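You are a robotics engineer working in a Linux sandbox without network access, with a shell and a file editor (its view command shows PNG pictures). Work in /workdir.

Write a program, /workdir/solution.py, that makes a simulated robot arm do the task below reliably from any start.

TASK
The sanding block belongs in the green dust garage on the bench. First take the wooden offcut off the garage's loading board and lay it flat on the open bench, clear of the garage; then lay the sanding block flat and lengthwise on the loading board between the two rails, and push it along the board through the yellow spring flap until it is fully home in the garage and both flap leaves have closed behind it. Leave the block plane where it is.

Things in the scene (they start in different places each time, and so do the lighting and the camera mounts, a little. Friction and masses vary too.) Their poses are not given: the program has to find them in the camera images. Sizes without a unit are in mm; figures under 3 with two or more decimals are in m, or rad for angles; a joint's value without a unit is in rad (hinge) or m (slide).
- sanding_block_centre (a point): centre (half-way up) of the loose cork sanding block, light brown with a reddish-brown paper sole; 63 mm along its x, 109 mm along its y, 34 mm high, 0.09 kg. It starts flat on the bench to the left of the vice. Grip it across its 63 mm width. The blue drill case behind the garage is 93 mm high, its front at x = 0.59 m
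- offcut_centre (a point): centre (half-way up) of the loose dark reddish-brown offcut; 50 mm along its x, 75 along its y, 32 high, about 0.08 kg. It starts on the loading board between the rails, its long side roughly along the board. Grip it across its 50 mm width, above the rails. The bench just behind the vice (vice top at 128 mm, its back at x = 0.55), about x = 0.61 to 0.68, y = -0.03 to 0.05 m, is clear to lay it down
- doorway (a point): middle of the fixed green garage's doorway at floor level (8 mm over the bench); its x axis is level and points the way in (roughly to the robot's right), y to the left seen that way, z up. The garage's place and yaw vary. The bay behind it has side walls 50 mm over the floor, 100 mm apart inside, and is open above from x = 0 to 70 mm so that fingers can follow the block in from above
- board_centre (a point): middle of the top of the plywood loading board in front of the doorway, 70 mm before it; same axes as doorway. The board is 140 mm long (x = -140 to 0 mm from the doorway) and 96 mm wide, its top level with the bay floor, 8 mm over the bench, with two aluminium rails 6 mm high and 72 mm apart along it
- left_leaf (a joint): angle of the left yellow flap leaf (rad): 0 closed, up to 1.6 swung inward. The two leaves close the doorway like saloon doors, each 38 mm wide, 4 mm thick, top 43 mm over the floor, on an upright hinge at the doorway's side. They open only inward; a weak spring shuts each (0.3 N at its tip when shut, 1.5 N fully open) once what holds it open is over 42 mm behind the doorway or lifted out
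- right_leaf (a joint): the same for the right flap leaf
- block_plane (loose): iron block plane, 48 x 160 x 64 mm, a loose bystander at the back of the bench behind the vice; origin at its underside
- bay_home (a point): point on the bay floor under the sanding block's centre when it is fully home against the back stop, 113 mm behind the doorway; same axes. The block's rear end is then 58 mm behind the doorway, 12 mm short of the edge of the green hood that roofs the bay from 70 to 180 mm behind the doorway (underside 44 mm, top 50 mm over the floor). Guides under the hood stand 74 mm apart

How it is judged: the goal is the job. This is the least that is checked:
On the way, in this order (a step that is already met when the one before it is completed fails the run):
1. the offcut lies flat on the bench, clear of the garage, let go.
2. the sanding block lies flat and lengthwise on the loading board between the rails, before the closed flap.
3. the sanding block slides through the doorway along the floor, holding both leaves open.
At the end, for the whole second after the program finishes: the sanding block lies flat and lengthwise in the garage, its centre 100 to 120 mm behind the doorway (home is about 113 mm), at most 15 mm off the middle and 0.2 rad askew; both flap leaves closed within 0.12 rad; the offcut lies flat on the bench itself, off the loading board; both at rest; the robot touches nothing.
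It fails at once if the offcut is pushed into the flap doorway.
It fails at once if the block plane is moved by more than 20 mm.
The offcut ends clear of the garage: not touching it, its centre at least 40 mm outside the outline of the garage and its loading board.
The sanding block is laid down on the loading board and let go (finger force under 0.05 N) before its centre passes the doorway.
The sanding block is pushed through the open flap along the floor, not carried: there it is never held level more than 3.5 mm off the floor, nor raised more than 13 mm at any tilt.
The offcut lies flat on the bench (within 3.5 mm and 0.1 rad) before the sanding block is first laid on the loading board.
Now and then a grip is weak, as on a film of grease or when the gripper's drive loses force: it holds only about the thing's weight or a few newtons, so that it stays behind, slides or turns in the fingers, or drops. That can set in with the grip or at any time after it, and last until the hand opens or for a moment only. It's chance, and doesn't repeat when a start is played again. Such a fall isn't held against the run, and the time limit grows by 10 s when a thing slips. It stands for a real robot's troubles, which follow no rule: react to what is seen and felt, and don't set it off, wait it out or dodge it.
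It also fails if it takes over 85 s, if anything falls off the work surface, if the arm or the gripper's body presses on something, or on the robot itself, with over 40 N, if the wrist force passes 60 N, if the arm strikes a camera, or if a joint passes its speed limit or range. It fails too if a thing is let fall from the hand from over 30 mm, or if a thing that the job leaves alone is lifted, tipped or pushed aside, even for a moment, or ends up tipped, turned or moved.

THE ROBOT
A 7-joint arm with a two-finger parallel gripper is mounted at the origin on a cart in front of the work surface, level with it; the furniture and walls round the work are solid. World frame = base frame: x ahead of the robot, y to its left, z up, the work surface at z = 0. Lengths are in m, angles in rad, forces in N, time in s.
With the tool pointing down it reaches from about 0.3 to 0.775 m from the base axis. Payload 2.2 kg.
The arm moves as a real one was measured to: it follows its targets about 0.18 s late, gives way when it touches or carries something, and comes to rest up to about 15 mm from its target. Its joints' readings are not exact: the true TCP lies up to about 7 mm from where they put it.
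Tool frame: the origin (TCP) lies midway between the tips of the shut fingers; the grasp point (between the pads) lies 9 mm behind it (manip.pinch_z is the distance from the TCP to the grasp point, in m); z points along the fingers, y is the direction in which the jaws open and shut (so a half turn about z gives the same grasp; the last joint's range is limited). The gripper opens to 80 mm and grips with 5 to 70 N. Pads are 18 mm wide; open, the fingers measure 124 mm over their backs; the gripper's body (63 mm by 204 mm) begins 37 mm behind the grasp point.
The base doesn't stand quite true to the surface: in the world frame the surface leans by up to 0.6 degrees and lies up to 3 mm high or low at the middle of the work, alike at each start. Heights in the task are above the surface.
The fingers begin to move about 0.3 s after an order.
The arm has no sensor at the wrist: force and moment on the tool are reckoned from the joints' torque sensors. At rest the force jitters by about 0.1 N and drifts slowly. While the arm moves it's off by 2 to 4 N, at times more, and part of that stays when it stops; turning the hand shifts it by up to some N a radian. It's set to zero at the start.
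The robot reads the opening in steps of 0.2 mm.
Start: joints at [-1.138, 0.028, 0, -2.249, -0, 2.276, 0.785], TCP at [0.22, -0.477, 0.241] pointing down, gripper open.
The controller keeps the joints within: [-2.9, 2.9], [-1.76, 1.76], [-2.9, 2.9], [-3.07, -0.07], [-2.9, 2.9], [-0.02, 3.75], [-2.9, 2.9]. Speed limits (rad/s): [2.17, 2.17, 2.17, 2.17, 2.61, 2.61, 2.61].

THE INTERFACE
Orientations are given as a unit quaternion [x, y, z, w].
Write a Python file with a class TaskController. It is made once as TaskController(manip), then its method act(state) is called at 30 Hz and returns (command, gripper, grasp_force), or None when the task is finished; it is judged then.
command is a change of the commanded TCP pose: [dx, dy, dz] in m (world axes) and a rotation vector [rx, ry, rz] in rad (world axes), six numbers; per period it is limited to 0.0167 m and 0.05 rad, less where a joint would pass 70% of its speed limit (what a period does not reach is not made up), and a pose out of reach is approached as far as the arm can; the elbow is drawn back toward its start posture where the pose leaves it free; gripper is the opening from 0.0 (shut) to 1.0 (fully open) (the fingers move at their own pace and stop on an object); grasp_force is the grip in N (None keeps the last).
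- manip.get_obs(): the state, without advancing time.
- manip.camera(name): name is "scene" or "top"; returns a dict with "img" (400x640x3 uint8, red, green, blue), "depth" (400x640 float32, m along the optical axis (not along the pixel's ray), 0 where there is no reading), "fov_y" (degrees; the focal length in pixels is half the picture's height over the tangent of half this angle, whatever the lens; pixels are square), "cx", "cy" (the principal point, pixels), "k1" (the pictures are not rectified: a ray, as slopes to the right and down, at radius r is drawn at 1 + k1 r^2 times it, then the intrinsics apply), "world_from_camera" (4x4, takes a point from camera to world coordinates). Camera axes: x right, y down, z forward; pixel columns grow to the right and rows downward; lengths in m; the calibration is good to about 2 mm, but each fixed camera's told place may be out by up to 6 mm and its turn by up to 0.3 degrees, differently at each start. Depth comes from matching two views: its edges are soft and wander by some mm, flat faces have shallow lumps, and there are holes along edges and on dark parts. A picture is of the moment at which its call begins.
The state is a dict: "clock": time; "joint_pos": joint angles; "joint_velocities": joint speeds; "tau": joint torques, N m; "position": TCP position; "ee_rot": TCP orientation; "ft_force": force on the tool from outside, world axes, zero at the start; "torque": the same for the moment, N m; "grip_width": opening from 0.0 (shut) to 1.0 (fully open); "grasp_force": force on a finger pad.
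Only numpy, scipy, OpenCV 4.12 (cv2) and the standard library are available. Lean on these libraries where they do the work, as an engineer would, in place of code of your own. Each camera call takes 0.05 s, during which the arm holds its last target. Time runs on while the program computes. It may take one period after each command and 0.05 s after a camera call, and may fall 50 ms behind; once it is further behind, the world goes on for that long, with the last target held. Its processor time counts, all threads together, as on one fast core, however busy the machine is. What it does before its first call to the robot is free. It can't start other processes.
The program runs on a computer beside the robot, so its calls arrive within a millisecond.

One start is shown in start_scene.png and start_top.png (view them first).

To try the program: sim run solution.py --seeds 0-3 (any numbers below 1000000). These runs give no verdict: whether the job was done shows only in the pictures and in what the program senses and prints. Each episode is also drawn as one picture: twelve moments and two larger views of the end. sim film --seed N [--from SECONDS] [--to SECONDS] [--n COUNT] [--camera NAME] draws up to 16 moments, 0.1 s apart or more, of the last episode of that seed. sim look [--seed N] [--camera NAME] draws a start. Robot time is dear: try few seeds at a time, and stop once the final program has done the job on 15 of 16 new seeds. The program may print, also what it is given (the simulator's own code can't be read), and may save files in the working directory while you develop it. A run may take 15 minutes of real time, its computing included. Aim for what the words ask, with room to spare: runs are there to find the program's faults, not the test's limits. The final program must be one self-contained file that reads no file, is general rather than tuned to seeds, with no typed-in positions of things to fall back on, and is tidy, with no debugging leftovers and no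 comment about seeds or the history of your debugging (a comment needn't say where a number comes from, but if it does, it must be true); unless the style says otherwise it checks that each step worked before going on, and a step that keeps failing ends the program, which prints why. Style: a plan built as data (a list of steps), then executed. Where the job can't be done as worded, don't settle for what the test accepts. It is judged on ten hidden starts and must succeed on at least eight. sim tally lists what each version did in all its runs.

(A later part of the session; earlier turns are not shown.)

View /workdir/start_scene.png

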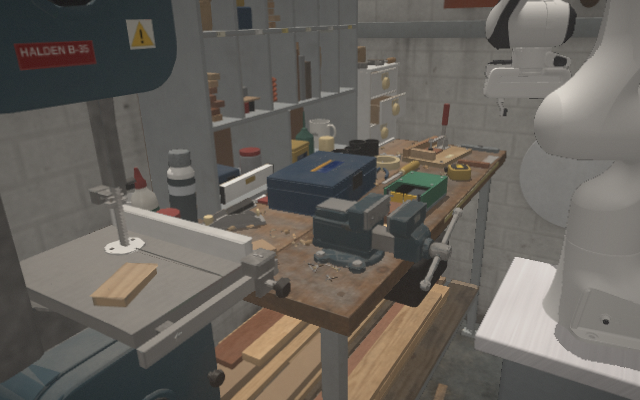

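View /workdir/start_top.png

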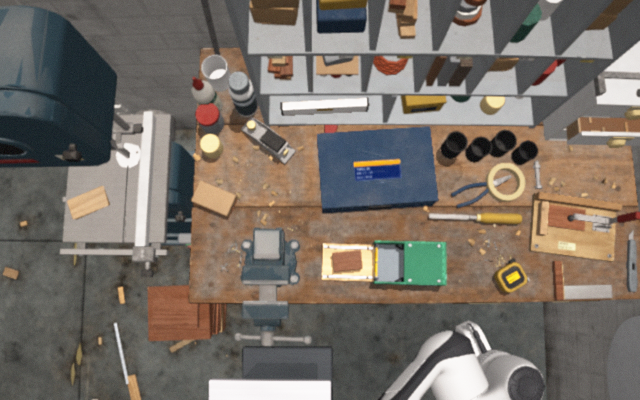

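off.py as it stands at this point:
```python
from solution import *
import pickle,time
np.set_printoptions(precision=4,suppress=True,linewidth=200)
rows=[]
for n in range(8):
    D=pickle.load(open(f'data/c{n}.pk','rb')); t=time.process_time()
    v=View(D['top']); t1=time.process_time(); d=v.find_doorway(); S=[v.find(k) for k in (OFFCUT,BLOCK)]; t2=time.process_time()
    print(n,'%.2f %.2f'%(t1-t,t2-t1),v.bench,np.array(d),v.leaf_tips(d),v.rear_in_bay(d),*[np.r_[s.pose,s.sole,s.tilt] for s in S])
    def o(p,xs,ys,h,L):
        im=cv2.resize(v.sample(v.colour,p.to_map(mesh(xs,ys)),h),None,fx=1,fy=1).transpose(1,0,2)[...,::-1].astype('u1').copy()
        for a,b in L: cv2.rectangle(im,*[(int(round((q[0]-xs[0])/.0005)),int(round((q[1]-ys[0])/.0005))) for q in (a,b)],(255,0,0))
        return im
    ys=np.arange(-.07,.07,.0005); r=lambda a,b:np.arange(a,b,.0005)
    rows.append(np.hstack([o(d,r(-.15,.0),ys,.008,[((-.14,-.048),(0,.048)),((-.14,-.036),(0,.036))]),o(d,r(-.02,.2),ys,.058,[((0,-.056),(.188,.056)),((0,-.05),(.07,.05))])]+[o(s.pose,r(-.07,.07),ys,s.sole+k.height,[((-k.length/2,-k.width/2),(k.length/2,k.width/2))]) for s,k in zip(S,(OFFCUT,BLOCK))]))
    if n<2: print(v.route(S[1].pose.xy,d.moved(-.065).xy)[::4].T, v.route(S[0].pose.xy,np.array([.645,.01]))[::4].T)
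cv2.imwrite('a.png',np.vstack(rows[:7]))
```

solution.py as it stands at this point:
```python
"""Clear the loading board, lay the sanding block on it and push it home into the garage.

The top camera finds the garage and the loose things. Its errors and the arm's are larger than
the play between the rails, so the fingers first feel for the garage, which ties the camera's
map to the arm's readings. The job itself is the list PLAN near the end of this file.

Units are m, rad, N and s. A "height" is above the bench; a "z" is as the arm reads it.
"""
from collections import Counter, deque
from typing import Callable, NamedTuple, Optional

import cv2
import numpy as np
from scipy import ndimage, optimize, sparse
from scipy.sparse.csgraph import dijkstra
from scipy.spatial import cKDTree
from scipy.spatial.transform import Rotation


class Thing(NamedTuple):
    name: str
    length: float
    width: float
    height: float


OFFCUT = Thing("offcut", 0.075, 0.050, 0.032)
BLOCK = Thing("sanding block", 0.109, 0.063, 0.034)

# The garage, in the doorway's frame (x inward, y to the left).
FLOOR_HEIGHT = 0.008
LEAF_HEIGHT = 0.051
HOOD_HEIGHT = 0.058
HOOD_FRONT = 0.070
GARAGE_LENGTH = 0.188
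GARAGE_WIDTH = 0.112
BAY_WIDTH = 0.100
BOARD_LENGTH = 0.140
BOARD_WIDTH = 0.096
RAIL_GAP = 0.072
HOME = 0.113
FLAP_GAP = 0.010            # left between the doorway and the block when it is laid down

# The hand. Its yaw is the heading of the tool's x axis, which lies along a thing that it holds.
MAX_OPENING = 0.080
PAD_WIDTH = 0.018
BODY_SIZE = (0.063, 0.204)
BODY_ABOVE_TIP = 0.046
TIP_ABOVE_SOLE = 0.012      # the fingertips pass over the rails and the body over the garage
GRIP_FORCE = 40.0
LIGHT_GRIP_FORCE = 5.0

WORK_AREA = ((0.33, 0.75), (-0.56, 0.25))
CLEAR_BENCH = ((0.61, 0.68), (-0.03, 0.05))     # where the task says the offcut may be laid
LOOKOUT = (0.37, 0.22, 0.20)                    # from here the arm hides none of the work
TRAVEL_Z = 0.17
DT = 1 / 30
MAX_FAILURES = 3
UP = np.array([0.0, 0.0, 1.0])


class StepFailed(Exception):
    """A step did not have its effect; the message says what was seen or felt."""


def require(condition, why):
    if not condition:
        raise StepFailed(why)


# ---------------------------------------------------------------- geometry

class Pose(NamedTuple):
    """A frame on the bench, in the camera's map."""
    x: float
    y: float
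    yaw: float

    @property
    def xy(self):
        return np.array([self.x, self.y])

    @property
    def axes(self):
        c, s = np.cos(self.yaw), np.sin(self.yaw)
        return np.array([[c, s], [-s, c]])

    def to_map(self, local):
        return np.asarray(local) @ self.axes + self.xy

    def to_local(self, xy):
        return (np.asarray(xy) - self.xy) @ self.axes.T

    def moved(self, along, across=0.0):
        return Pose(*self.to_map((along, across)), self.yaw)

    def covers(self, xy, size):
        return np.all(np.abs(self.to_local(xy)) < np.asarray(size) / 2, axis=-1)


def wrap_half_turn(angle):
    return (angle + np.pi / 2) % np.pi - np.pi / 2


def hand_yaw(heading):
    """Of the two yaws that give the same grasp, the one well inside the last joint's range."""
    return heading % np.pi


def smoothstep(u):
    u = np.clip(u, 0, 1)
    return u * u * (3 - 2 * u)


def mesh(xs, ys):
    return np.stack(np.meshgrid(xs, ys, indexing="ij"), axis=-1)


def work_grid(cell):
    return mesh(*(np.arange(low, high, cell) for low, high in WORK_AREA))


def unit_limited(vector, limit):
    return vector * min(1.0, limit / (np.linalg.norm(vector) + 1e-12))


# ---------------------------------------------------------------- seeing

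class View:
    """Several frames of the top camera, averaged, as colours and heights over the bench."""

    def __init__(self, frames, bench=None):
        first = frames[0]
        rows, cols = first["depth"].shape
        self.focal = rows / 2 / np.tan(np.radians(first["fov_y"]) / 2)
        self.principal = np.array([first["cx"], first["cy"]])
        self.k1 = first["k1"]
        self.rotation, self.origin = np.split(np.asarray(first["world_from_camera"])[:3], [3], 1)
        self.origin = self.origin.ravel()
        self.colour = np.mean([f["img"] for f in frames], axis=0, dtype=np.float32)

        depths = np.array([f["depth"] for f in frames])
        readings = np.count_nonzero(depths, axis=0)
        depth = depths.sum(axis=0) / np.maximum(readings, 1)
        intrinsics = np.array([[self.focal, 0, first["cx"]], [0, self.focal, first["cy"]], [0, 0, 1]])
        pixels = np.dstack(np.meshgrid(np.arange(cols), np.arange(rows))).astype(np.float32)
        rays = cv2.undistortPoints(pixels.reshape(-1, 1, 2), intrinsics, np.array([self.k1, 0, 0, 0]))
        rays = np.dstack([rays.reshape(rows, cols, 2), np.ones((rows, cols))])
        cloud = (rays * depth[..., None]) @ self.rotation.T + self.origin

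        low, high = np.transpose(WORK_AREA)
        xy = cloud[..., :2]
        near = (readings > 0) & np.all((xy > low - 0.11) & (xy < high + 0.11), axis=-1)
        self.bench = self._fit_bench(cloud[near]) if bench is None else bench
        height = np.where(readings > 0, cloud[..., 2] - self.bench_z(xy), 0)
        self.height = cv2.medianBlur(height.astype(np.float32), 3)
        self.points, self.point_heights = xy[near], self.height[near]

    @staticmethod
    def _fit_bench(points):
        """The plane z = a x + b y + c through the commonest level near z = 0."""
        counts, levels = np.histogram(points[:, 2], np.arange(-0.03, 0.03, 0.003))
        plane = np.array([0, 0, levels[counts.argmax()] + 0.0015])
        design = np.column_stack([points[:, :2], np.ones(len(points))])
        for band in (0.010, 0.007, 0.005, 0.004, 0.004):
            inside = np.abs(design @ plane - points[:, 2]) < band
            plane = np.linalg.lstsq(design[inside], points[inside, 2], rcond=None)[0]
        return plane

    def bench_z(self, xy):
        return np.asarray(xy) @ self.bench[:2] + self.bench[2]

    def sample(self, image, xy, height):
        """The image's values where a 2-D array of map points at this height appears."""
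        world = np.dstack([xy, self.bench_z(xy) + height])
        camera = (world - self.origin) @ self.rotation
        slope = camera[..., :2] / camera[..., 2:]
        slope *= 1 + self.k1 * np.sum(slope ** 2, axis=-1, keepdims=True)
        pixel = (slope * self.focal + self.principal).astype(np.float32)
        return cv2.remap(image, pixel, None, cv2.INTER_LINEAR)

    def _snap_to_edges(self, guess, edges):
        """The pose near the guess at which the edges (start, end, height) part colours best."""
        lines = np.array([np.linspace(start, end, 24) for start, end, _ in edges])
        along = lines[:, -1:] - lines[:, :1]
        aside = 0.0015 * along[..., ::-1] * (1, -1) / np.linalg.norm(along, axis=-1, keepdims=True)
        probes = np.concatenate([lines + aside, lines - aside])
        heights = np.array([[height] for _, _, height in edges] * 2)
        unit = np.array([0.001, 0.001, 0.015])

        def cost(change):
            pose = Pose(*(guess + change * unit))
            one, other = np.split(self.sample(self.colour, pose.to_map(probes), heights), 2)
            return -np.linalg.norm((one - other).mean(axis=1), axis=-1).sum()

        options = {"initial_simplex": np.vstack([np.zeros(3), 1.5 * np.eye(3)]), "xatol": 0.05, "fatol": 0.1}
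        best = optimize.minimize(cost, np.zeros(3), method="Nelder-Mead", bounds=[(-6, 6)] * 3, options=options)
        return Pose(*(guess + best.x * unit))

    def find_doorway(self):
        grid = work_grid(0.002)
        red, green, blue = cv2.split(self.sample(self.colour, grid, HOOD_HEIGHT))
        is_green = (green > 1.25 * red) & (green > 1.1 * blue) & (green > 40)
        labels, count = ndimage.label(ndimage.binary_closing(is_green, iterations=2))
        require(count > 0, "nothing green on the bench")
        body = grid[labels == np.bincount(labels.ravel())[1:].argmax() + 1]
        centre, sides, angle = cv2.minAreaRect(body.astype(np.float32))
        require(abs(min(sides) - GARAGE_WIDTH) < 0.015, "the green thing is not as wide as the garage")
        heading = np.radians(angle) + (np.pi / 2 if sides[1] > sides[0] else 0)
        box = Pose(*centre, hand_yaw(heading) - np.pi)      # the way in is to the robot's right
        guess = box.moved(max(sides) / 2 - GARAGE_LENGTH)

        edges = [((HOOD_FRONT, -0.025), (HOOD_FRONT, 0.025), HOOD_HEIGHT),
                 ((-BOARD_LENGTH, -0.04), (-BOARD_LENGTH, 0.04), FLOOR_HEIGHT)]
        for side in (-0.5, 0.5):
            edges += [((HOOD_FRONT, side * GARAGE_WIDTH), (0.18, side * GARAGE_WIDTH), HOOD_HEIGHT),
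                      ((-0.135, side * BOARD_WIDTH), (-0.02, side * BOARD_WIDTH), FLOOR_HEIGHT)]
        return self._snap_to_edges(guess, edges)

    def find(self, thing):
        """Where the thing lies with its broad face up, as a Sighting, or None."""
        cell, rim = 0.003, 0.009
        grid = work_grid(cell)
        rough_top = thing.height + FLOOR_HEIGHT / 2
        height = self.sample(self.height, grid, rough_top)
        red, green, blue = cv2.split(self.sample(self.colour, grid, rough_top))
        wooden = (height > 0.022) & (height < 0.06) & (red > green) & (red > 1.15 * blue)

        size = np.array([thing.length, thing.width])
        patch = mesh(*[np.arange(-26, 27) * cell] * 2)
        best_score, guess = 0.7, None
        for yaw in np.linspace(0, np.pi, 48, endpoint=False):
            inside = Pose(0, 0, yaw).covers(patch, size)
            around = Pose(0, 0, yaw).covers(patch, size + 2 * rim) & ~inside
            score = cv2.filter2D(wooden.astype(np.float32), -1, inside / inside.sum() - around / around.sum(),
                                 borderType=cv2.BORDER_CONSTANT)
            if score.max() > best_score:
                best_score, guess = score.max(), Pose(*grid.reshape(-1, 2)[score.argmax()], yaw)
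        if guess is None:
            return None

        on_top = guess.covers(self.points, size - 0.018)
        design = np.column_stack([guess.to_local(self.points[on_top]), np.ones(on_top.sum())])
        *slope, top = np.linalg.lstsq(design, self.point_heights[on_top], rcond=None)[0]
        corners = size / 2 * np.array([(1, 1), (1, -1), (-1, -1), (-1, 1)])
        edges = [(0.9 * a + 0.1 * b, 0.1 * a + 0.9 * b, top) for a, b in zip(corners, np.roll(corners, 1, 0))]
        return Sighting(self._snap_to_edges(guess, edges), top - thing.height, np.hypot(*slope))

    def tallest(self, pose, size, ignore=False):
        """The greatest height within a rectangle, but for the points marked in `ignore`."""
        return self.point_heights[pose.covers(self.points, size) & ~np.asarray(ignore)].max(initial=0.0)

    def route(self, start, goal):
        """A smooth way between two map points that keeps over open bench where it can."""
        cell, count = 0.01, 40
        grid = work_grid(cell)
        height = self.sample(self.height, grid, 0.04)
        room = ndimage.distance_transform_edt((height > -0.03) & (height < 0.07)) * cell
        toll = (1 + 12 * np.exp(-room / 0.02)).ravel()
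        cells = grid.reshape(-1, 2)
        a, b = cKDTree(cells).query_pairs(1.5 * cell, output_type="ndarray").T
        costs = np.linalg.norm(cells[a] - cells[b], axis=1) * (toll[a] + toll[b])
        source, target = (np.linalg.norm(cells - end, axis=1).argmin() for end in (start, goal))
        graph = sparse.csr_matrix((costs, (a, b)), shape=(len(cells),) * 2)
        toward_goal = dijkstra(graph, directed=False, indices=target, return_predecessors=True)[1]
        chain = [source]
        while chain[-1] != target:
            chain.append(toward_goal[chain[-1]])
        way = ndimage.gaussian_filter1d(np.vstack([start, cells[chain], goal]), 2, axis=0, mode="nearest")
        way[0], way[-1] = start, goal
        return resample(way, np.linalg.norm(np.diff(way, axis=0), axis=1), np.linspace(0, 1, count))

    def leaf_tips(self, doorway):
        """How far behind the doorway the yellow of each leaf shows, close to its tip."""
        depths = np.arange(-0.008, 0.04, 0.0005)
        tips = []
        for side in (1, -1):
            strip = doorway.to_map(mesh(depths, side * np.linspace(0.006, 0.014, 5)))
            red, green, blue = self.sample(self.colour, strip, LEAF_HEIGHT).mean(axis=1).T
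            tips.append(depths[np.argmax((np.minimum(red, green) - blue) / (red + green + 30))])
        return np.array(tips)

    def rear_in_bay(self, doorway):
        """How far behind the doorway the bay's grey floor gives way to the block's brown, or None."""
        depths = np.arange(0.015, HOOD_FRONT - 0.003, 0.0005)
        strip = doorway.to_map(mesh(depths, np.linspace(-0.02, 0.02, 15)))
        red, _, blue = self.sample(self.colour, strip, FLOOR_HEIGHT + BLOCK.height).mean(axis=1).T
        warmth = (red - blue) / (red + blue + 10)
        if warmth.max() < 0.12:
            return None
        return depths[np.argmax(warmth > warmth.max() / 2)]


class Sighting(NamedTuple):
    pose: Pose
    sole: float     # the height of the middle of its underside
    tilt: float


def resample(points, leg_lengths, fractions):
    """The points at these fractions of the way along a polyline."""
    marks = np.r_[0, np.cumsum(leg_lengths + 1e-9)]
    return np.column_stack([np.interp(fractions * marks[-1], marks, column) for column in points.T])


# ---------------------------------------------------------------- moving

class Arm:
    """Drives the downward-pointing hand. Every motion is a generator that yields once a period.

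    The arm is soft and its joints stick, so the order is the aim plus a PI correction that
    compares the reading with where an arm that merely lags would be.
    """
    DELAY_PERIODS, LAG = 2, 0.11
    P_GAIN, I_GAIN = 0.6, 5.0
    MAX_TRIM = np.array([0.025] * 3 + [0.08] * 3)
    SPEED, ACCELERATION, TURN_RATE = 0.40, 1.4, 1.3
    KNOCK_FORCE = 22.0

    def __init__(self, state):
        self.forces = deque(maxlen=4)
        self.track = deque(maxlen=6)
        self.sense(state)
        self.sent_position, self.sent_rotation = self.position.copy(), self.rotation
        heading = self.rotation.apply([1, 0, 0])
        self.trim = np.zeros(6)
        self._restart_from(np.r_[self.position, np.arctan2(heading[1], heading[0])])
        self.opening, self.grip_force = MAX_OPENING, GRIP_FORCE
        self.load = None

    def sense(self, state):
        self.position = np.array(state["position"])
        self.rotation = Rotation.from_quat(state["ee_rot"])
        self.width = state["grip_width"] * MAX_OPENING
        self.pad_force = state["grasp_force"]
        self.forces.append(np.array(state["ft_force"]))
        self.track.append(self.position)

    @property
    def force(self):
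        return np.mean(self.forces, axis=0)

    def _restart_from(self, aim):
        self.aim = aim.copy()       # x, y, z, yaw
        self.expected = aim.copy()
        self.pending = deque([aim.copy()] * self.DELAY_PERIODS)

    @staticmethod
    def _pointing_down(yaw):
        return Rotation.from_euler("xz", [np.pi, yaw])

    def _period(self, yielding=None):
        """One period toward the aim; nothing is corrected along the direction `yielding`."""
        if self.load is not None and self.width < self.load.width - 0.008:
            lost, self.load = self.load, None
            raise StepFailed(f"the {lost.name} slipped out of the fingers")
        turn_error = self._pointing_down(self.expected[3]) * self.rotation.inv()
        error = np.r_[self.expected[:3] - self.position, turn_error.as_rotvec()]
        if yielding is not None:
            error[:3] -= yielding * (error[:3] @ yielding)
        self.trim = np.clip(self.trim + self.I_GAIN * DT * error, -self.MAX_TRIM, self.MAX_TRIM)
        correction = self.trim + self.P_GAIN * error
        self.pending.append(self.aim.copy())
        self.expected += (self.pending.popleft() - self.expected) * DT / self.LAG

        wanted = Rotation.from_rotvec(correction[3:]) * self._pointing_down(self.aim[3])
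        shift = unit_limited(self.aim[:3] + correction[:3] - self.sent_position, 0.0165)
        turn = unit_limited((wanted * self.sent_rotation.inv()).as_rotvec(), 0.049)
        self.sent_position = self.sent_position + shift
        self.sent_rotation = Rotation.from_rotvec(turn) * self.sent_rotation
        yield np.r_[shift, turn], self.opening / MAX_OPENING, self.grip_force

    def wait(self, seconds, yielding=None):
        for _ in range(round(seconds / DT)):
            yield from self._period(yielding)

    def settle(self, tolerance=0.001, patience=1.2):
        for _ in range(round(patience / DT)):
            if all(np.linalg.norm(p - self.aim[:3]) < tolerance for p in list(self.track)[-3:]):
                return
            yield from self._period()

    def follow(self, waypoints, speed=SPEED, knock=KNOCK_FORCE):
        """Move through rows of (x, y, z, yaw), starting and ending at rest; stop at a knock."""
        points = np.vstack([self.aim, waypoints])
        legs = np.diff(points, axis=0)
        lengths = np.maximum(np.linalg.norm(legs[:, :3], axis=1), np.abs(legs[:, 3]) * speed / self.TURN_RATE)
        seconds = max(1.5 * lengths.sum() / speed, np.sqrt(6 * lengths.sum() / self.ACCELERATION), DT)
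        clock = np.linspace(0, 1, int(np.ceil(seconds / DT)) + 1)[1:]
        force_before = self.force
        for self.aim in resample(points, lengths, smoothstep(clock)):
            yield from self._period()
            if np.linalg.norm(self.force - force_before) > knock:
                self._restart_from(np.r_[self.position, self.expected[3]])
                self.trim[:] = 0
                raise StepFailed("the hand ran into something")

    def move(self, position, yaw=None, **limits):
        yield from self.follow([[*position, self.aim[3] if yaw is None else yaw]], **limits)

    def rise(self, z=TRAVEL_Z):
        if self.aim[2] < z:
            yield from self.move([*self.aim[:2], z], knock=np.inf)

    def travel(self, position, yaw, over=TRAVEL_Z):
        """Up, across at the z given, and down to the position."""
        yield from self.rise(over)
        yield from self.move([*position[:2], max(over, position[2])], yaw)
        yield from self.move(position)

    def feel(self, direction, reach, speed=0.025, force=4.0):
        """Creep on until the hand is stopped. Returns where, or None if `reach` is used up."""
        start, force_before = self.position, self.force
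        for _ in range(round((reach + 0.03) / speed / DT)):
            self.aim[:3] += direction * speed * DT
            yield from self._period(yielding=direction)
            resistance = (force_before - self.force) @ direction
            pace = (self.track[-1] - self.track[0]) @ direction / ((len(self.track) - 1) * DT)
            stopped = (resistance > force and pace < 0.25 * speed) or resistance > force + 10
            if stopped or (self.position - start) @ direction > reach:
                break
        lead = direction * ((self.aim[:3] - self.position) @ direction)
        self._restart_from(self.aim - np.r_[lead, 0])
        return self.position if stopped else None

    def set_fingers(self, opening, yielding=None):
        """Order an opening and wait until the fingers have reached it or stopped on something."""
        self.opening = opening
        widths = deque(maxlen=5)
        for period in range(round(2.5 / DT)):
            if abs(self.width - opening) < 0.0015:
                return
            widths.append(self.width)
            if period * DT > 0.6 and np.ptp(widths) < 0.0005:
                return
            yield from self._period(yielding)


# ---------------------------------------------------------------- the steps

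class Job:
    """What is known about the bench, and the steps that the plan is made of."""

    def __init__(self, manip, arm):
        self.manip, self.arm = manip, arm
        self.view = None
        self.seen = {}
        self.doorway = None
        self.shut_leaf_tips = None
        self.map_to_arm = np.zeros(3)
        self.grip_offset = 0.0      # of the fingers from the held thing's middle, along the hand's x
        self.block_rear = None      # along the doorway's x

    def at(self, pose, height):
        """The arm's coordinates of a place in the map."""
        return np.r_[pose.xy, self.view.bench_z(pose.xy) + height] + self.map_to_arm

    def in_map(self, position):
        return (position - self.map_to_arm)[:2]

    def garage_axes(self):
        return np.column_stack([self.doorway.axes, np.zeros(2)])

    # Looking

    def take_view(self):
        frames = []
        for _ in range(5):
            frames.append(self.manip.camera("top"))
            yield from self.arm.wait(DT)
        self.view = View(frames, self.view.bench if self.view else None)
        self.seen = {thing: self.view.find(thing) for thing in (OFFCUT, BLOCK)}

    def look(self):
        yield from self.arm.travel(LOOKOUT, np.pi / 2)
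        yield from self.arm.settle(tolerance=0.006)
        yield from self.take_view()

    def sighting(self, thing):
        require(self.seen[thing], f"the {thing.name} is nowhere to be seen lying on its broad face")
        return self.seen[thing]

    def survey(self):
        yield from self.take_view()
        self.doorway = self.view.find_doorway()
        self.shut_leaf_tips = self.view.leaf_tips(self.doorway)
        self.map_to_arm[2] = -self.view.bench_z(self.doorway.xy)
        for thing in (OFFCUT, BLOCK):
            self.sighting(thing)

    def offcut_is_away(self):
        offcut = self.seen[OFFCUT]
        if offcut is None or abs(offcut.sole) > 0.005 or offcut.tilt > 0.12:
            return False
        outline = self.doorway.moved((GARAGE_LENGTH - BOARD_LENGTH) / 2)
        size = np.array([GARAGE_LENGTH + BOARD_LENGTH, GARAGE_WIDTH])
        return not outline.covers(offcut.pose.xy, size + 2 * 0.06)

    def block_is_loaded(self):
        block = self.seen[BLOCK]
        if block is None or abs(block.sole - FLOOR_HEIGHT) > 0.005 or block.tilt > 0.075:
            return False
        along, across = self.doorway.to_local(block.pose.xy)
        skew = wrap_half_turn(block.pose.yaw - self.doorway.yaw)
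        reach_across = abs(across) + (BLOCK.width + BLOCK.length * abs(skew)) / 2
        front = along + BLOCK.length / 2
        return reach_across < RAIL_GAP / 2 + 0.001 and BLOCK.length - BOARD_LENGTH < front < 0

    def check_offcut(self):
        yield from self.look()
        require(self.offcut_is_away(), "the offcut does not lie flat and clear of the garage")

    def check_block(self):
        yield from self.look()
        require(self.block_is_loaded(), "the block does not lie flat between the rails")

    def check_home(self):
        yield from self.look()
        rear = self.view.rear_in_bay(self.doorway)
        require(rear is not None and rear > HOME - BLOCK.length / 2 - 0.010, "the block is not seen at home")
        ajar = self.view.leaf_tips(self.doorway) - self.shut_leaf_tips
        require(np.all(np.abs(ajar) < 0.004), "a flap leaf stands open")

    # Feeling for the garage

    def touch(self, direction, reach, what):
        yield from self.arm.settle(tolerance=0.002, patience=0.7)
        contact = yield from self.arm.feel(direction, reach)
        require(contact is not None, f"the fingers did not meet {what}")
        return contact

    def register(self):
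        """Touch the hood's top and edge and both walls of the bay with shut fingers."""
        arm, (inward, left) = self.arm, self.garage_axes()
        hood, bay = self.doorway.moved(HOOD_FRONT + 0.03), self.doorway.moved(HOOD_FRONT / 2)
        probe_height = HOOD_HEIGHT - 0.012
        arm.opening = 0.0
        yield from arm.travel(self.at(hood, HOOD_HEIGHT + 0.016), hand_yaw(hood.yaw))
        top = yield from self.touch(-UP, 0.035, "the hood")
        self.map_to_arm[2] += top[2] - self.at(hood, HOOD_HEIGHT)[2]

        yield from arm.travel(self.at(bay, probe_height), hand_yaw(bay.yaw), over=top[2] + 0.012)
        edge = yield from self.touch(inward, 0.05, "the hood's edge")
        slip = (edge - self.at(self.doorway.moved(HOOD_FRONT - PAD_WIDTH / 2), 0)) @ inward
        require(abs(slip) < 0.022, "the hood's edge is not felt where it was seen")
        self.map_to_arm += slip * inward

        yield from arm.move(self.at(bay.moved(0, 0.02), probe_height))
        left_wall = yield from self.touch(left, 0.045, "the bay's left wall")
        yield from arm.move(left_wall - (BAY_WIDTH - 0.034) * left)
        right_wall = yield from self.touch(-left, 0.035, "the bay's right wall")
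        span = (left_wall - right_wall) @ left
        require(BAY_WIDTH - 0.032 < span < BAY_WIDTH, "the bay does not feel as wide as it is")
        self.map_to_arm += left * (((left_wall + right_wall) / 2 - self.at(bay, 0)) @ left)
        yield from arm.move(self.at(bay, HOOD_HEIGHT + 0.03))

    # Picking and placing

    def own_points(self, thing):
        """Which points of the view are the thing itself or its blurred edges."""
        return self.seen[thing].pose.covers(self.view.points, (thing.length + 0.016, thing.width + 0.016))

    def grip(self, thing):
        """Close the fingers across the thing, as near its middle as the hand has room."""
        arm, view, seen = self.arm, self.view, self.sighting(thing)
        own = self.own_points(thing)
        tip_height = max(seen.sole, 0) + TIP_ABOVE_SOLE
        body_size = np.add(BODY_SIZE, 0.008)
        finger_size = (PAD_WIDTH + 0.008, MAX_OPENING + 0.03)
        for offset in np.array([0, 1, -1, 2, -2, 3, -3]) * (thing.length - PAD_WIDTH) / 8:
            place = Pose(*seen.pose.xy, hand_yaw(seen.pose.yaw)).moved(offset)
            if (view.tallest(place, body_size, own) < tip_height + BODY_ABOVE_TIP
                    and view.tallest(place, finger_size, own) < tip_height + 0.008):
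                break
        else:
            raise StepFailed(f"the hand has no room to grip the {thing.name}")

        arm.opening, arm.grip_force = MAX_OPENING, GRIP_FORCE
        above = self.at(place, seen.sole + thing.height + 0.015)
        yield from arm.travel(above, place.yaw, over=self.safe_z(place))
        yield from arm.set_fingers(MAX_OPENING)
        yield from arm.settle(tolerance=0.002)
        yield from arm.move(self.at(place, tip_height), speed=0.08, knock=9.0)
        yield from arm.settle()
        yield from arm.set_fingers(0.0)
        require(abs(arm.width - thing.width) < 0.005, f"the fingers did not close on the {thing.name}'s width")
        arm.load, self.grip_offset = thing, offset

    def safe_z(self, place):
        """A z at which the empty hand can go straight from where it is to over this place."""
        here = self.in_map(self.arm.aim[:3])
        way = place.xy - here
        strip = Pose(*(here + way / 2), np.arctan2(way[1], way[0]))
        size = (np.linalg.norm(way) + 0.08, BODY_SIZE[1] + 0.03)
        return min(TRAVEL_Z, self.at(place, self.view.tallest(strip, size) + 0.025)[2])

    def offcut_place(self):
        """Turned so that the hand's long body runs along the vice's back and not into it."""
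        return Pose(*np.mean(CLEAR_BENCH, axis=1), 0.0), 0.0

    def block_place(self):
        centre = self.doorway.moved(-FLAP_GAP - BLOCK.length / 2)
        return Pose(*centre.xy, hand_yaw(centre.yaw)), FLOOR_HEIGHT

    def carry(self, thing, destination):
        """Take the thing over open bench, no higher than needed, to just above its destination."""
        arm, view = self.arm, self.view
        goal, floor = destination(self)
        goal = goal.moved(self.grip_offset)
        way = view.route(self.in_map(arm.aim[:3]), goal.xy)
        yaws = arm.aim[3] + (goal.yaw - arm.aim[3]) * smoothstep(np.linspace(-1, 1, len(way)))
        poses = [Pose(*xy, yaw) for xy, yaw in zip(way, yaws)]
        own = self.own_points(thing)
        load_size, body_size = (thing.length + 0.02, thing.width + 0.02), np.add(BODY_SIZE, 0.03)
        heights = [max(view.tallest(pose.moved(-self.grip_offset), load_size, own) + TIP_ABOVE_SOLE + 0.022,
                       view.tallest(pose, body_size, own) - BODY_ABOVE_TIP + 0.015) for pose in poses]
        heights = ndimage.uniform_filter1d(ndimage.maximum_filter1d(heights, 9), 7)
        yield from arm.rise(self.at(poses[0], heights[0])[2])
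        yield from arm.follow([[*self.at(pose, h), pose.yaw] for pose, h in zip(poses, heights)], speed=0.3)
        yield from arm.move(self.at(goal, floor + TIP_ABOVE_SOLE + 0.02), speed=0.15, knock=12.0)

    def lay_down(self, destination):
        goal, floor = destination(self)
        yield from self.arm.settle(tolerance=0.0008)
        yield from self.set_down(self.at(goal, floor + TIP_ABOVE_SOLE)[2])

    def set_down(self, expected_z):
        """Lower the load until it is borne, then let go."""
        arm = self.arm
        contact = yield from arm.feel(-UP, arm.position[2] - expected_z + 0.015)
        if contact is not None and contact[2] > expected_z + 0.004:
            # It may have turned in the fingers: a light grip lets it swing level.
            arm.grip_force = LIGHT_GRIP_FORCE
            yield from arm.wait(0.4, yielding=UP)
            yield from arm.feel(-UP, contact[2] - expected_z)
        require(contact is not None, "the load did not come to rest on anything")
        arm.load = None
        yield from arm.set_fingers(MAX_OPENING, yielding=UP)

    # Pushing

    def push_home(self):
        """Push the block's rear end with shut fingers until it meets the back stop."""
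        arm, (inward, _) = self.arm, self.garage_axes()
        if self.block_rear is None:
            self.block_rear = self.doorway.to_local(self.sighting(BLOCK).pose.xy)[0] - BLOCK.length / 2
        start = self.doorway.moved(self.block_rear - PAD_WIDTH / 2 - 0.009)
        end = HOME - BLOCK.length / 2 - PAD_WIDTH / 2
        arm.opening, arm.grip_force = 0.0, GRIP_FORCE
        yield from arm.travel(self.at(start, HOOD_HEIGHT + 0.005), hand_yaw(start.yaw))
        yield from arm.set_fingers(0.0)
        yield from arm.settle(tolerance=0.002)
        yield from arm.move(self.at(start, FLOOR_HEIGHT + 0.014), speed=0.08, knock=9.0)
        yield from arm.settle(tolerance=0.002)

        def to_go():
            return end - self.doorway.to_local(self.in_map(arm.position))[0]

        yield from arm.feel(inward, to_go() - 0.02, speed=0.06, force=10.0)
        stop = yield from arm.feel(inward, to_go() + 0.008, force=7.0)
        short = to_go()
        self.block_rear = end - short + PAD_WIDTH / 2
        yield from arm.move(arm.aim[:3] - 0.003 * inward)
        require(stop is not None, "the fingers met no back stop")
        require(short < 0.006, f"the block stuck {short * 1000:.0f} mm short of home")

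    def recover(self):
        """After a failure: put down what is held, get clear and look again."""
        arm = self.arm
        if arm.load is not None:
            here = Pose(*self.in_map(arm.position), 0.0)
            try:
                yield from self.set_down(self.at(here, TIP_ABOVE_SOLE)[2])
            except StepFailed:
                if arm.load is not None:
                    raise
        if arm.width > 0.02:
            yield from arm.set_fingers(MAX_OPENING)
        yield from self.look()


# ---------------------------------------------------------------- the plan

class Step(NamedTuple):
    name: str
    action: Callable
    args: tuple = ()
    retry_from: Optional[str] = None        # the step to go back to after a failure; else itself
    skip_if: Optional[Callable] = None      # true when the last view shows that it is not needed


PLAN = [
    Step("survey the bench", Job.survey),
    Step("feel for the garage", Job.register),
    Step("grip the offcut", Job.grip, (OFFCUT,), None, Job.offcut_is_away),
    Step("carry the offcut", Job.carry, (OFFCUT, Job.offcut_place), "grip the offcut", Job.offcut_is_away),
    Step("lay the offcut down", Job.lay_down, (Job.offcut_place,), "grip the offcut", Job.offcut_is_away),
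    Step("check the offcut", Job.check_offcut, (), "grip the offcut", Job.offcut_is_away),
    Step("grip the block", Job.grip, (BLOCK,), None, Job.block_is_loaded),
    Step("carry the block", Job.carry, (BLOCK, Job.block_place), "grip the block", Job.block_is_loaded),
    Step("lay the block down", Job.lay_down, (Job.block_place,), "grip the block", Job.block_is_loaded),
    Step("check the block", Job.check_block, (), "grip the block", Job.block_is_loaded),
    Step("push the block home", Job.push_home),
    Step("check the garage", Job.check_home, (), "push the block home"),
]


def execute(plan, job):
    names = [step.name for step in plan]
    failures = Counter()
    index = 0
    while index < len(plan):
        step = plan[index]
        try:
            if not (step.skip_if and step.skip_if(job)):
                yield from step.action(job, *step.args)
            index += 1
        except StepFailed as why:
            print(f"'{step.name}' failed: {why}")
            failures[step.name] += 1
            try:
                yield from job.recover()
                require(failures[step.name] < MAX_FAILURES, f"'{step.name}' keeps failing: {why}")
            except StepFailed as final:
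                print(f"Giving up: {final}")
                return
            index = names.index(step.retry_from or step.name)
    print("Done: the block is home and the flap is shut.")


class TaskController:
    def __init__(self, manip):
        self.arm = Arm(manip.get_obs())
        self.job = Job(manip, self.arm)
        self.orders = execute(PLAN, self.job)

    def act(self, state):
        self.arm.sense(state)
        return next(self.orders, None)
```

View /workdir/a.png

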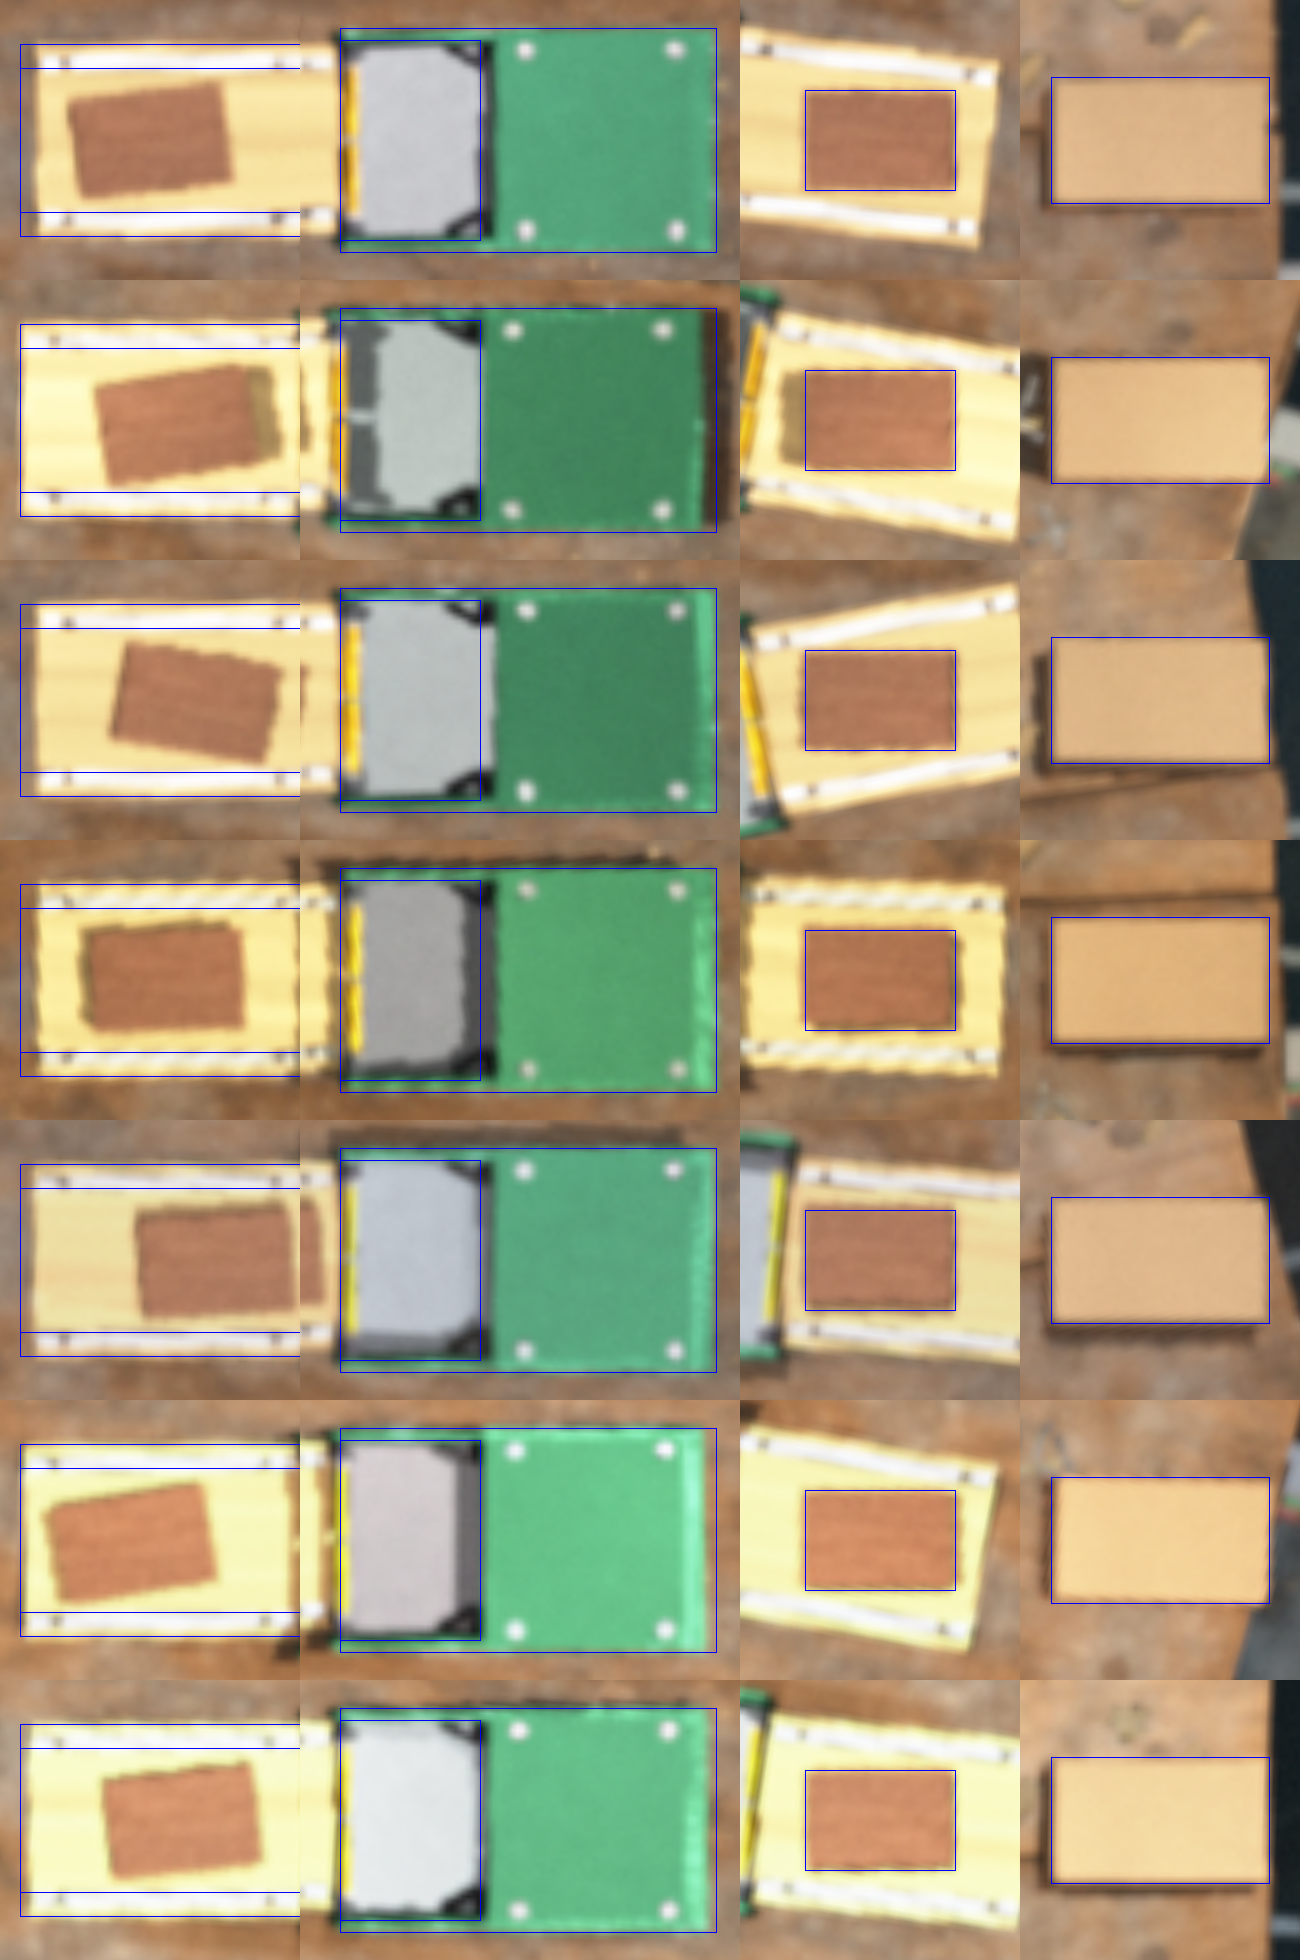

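```bash
cd /workdir; python3 - <<'E'
s=open('solution.py').read()
s=s.replace("GARAGE_LENGTH = 0.188","GARAGE_LENGTH = 0.180")
s=s.replace("""                 ((-BOARD_LENGTH, -0.04)""","""                 ((GARAGE_LENGTH, -0.04), (GARAGE_LENGTH, 0.04), HOOD_HEIGHT),
                 ((-BOARD_LENGTH, -0.04)""").replace("(0.18, side * GARAGE_WIDTH)","(0.175, side * GARAGE_WIDTH)")
s=s.replace("offcut.tilt > 0.12","offcut.tilt > 0.2").replace("block.tilt > 0.075","block.tilt > 0.12")
open('solution.py','w').write(s)
E
cat > tail.py <<'E'

# ---- dev logging
import pickle, os
np.set_printoptions(precision=1,suppress=True,linewidth=200)
_T=[0.0]; _LOG=[]; _V=[]
def _wrap(cls,name,after):
    f=getattr(cls,name)
    def g(self,*a,**k):
        r=yield from f(self,*a,**k)
        after(self,a,r); return r
    setattr(cls,name,g); return g
_wrap(Arm,'feel',lambda s,a,r:print('   feel %.1f'%_T[0],a[0],'hit' if r is not None else 'none',s.position*1e3,'F',s.force))
def _v(s,a,r):
    _V.append((s.view.colour.astype('u1'),s.view.height.astype('f2')))
    for k,v in s.seen.items():
        if v: print('   see',k.name,v.pose.xy*1e3,'%.3f sole %.1f tilt %.3f'%(v.pose.yaw,v.sole*1e3,v.tilt),*(('loc',s.doorway.to_local(v.pose.xy)*1e3,'skew %.3f'%wrap_half_turn(v.pose.yaw-s.doorway.yaw)) if s.doorway else ()))
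    if s.doorway and s.block_rear: print('   rear',s.view.rear_in_bay(s.doorway),(s.view.leaf_tips(s.doorway)-s.shut_leaf_tips)*1e3)
_wrap(Job,'take_view',_v)
_sd=Job.set_down
def _sd2(s,z):
    print('   setdown exp z %.1f err'%(z*1e3),(s.arm.position-s.arm.aim[:3])*1e3); yield from _sd(s,z)
Job.set_down=_sd2
def _st(st):
    def a(job,*x):
        yield from st.action(job,*x)
        A=job.arm
        print('%.1f %s ok'%(_T[0],st.name),'w %.1f f %.1f'%(A.width*1e3,A.pad_force),'err',(A.position-A.aim[:3])*1e3,*(('m2a',job.map_to_arm*1e3,np.array(job.doorway)*1e3) if 'feel' in st.name else ('off',job.grip_offset) if 'grip' in st.name else ('rear %.1f'%(job.block_rear*1e3),) if 'push' in st.name else ()))
    return st._replace(action=a)
PLAN=[_st(s) for s in PLAN]
_act=TaskController.act
def _act2(s,st):
    _T[0]=st['clock']; r=_act(s,st); A=s.arm
    _LOG.append(np.r_[st['clock'],A.aim,A.position,(A.rotation*A._pointing_down(A.aim[3]).inv()).as_rotvec(),st['ft_force'],A.width,A.pad_force,A.trim])
    if r is None:
        tag='%.0f_%.0f'%(s.job.doorway.x*1e3,-s.job.doorway.y*1e3); print('tag',tag)
        pickle.dump((np.array(_LOG),_V),open('/workdir/logs/%s.pk'%tag,'wb'))
    return r
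TaskController.act=_act2
E
mkdir -p logs; python3 off.py | grep -v '^ *\[' | cut -c1-110; cat solution.py tail.py > dev.py; sim run dev.py --seeds 0-1
```

```text
0 0.06 0.33 [-0.0068 -0.0093  0.0021] [ 0.4328 -0.3126 -1.5488] [-0.0025 -0.003 ] None [ 0.4305 -0.2264  1.467
1 0.05 0.33 [-0.0025 -0.0029  0.0034] [ 0.4426 -0.3001 -1.6699] [-0.001  -0.0005] None [ 0.4497 -0.2351  1.315
2 0.05 0.32 [-0.0056 -0.0051  0.0013] [ 0.4457 -0.3212 -1.5332] [-0.0005 -0.0015] None [ 0.4431 -0.2571  1.780
3 0.05 0.32 [-0.0075 -0.0021  0.0002] [ 0.4415 -0.2463 -1.4603] [-0.002 -0.002] None [ 0.4301 -0.168   1.6414 
4 0.05 0.33 [-0.0042 -0.0072 -0.0023] [ 0.4474 -0.302  -1.5951] [-0.0025 -0.002 ] None [ 0.4462 -0.2493  1.475
5 0.05 0.32 [-0.0074 -0.0052 -0.0053] [ 0.453  -0.2642 -1.6221] [-0.003 -0.003] None [ 0.4566 -0.1762  1.3574 
6 0.05 0.32 [-0.008  -0.0056 -0.004 ] [ 0.4521 -0.2847 -1.6744] [-0.003 -0.002] None [ 0.4572 -0.2185  1.3702 
7 0.05 0.32 [ 0.0003 -0.004  -0.0041] [ 0.4516 -0.2581 -1.6346] [-0.004 -0.003] None [ 0.4579 -0.1794  1.6249 
seed 0: ran (62.29 s, 1.69 s of it while the program computed)
  peaks (forces smoothed over 0.04 s; joint_speed as a share of its limit): {'wrist_N': 28.44, 'joint_speed': 0.62}
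  printed:
       see offcut [ 443.2 -257. ] 1.780 sole 7.6 tilt 0.032
       see sanding block [650.7 156.9] 1.704 sole 0.8 tilt 0.048
    0.4 survey the bench ok w 80.0 f 0.0 err [-0. -0.  0.]
       feel 6.3 [-0. -0. -1.] hit [ 448.9 -420.2   60.3] F [ -7.7 -12.6   4.7]
       feel 10.2 [ 0. -1.  0.] hit [ 448.5 -388.5   49.2] F [-8.8 -9.2  3.9]
       feel 12.8 [1. 0. 0.] hit [ 481.2 -361.    47.6] F [-13.  -12.4   1. ]
       feel 14.7 [-1. -0. -0.] hit [ 411.  -362.1   47.7] F [ -3.9 -10.4   1.5]
    15.2 feel for the garage ok w 0.5 f 0.0 err [ -8.9  -6.9 -16.1] m2a [-0.9 -6.5  1.4] [  445.7  -321.2 -1532.4]
    19.9 grip the offcut ok w 49.5 f 40.0 err [ 0.1  0.  -1.2] off 0.0
    24.0 carry the offcut ok w 49.5 f 40.0 err [-1.8 -0.2 15.3]
       setdown exp z 11.0 err [ 0.3 -0.4 -1.4]
       feel 26.6 [-0. -0. -1.] hit [644.8   3.7  11.7] F [-11.2  -3.5   2. ]
    27.2 lay the offcut down ok w 78.8 f 0.0 err [1.8 0.2 0.9]
       see offcut [646.7   5.8] 0.002 sole -0.0 tilt 0.042 loc [-319.   213.4] skew 1.535
       see sanding block [650.9 156.8] 1.714 sole 1.0 tilt 0.048 loc [-469.8  223.4] skew 0.104
    30.4 check the offcut ok w 80.0 f 0.0 err [-1.4 -4.1 -0.8]
    36.2 grip the block ok w 62.6 f 39.9 err [-0.9 -0.2  0.6] off 0.0
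    40.0 carry the block ok w 62.6 f 39.9 err [-2.   3.3 20. ]
       setdown exp z 21.5 err [ 0.6  0.2 -1.6]
       feel 42.6 [-0. -0. -1.] hit [ 443.  -263.8   22.2] F [ -8.1 -13.9   3.9]
    43.2 lay the block down ok w 78.8 f 0.0 err [ 2.  -1.1  0.8]
       see offcut [646.7   5.9] 0.002 sole -0.1 tilt 0.058 loc [-319.1  213.4] skew 1.535
       see sanding block [ 444. -253.] 1.597 sole 7.7 tilt 0.020 loc [-68.2   1. ] skew -0.012
    46.4 check the block ok w 80.0 f 0.0 err [ 3.1  0.8 -4.3]
       feel 55.2 [ 0. -1.  0.] none [ 445.8 -357.3   23.2] F [ -7.1 -12.5  -1.5]
       feel 57.0 [ 0. -1.  0.] hit [ 446.2 -376.9   23.4] F [-9.8 -5.5  4.1]
    57.1 push the block home ok w 0.5 f 0.3 err [ 0.4 -2.2  0.1] rear 58.2
       see offcut [646.7   5.8] 0.003 sole -0.1 tilt 0.055 loc [-319.   213.4] skew 1.535
       rear 0.054000000000000034 [0. 0.]
    60.7 check the garage ok w 0.5 f 0.0 err [ 2.8  0.9 -4.7]
    Done: the block is home and the flap is shut.
    tag 446_321
seed 1: ran (62.83 s, 1.67 s of it while the program computed)
  peaks (forces smoothed over 0.04 s; joint_speed as a share of its limit): {'wrist_N': 30.79, 'joint_speed': 0.52}
  printed:
       see offcut [ 430.4 -168.4] 1.643 sole 6.9 tilt 0.029
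       see sanding block [560.3 157.5] 1.598 sole 0.1 tilt 0.022
    0.4 survey the bench ok w 80.0 f 0.0 err [-0. -0.  0.]
       feel 6.5 [-0. -0. -1.] hit [ 451.7 -344.4   59.7] F [-8.4 13.1  5.7]
       feel 10.5 [ 0.1 -1.   0. ] hit [ 449.3 -319.1   48.3] F [-5.5 15.   3.7]
       feel 13.0 [1.  0.1 0. ] hit [ 486.3 -288.3   46.3] F [-7.6 10.7  0.7]
       feel 15.2 [-1.  -0.1 -0. ] hit [ 416.7 -293.1   46. ] F [ 0.4 18.8  1.8]
    15.7 feel for the garage ok w 0.5 f 0.0 err [ -8.6 -10.2 -17.2] m2a [  6.3 -11.6   4.1] [  441.6  -246.2 -1460.5]
    20.5 grip the offcut ok w 49.5 f 40.0 err [ 0.2 -0.1 -1.7] off 0.0
    24.1 carry the offcut ok w 49.5 f 40.0 err [-2.1  0.3 17.5]
       setdown exp z 11.5 err [ 0.3 -0.  -1.4]
       feel 26.9 [-0. -0. -1.] hit [653.3  -1.7  10.7] F [1.6 6.1 4.8]
    27.6 lay the offcut down ok w 78.8 f 0.0 err [1.7 0.  0.4]
       see offcut [637.4   8.6] 3.133 sole -1.9 tilt 0.049 loc [-231.7  222.7] skew 1.452
       see sanding block [560.3 157.4] 1.598 sole 0.1 tilt 0.039 loc [-388.1  162.4] skew -0.083
    30.8 check the offcut ok w 80.0 f 0.0 err [-1.7 -4.1 -0.8]
    36.1 grip the block ok w 62.6 f 40.0 err [ 1.2  0.4 -0.4] off 0.0
    41.1 carry the block ok w 62.6 f 39.9 err [-6.4  4.7 20.8]
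       setdown exp z 21.5 err [-0.1  0.   0.1]
       feel 43.9 [-0. -0. -1.] hit [ 442.2 -194.6   21.5] F [-3.2 10.4  3.9]
    44.4 lay the block down ok w 78.8 f 0.0 err [ 1.7 -0.6  1.5]
       see offcut [645.4   8.8] 3.140 sole -2.1 tilt 0.075 loc [-231.   230.7] skew 1.459
       see sanding block [ 437.2 -176.9] 1.676 sole 7.8 tilt 0.023 loc [-69.3   3.3] skew -0.005
    47.3 check the block ok w 80.0 f 0.0 err [ 2.3  0.4 -4.1]
       feel 56.0 [ 0.1 -1.   0. ] none [ 451.3 -288.3   23.5] F [-3.9 12.4  0.5]
       feel 57.8 [ 0.1 -1.   0. ] hit [ 452.7 -307.1   23. ] F [-5.9 19.6  3.8]
    57.9 push the block home ok w 0.5 f 0.0 err [ 0.4 -2.3 -0.4] rear 58.5
       see offcut [637.3   8.7] 3.139 sole -1.6 tilt 0.062 loc [-231.8  222.7] skew 1.458
       rear 0.054500000000000035 [0. 0.]
    61.2 check the garage ok w 0.5 f 0.0 err [ 2.9  0.7 -4.8]
    Done: the block is home and the flap is shut.
    tag 442_246
seed 0 drawn, picture: /workdir/pics/film_11_0.png
seed 1 drawn, picture: /workdir/pics/film_11_1.png
2 run
```

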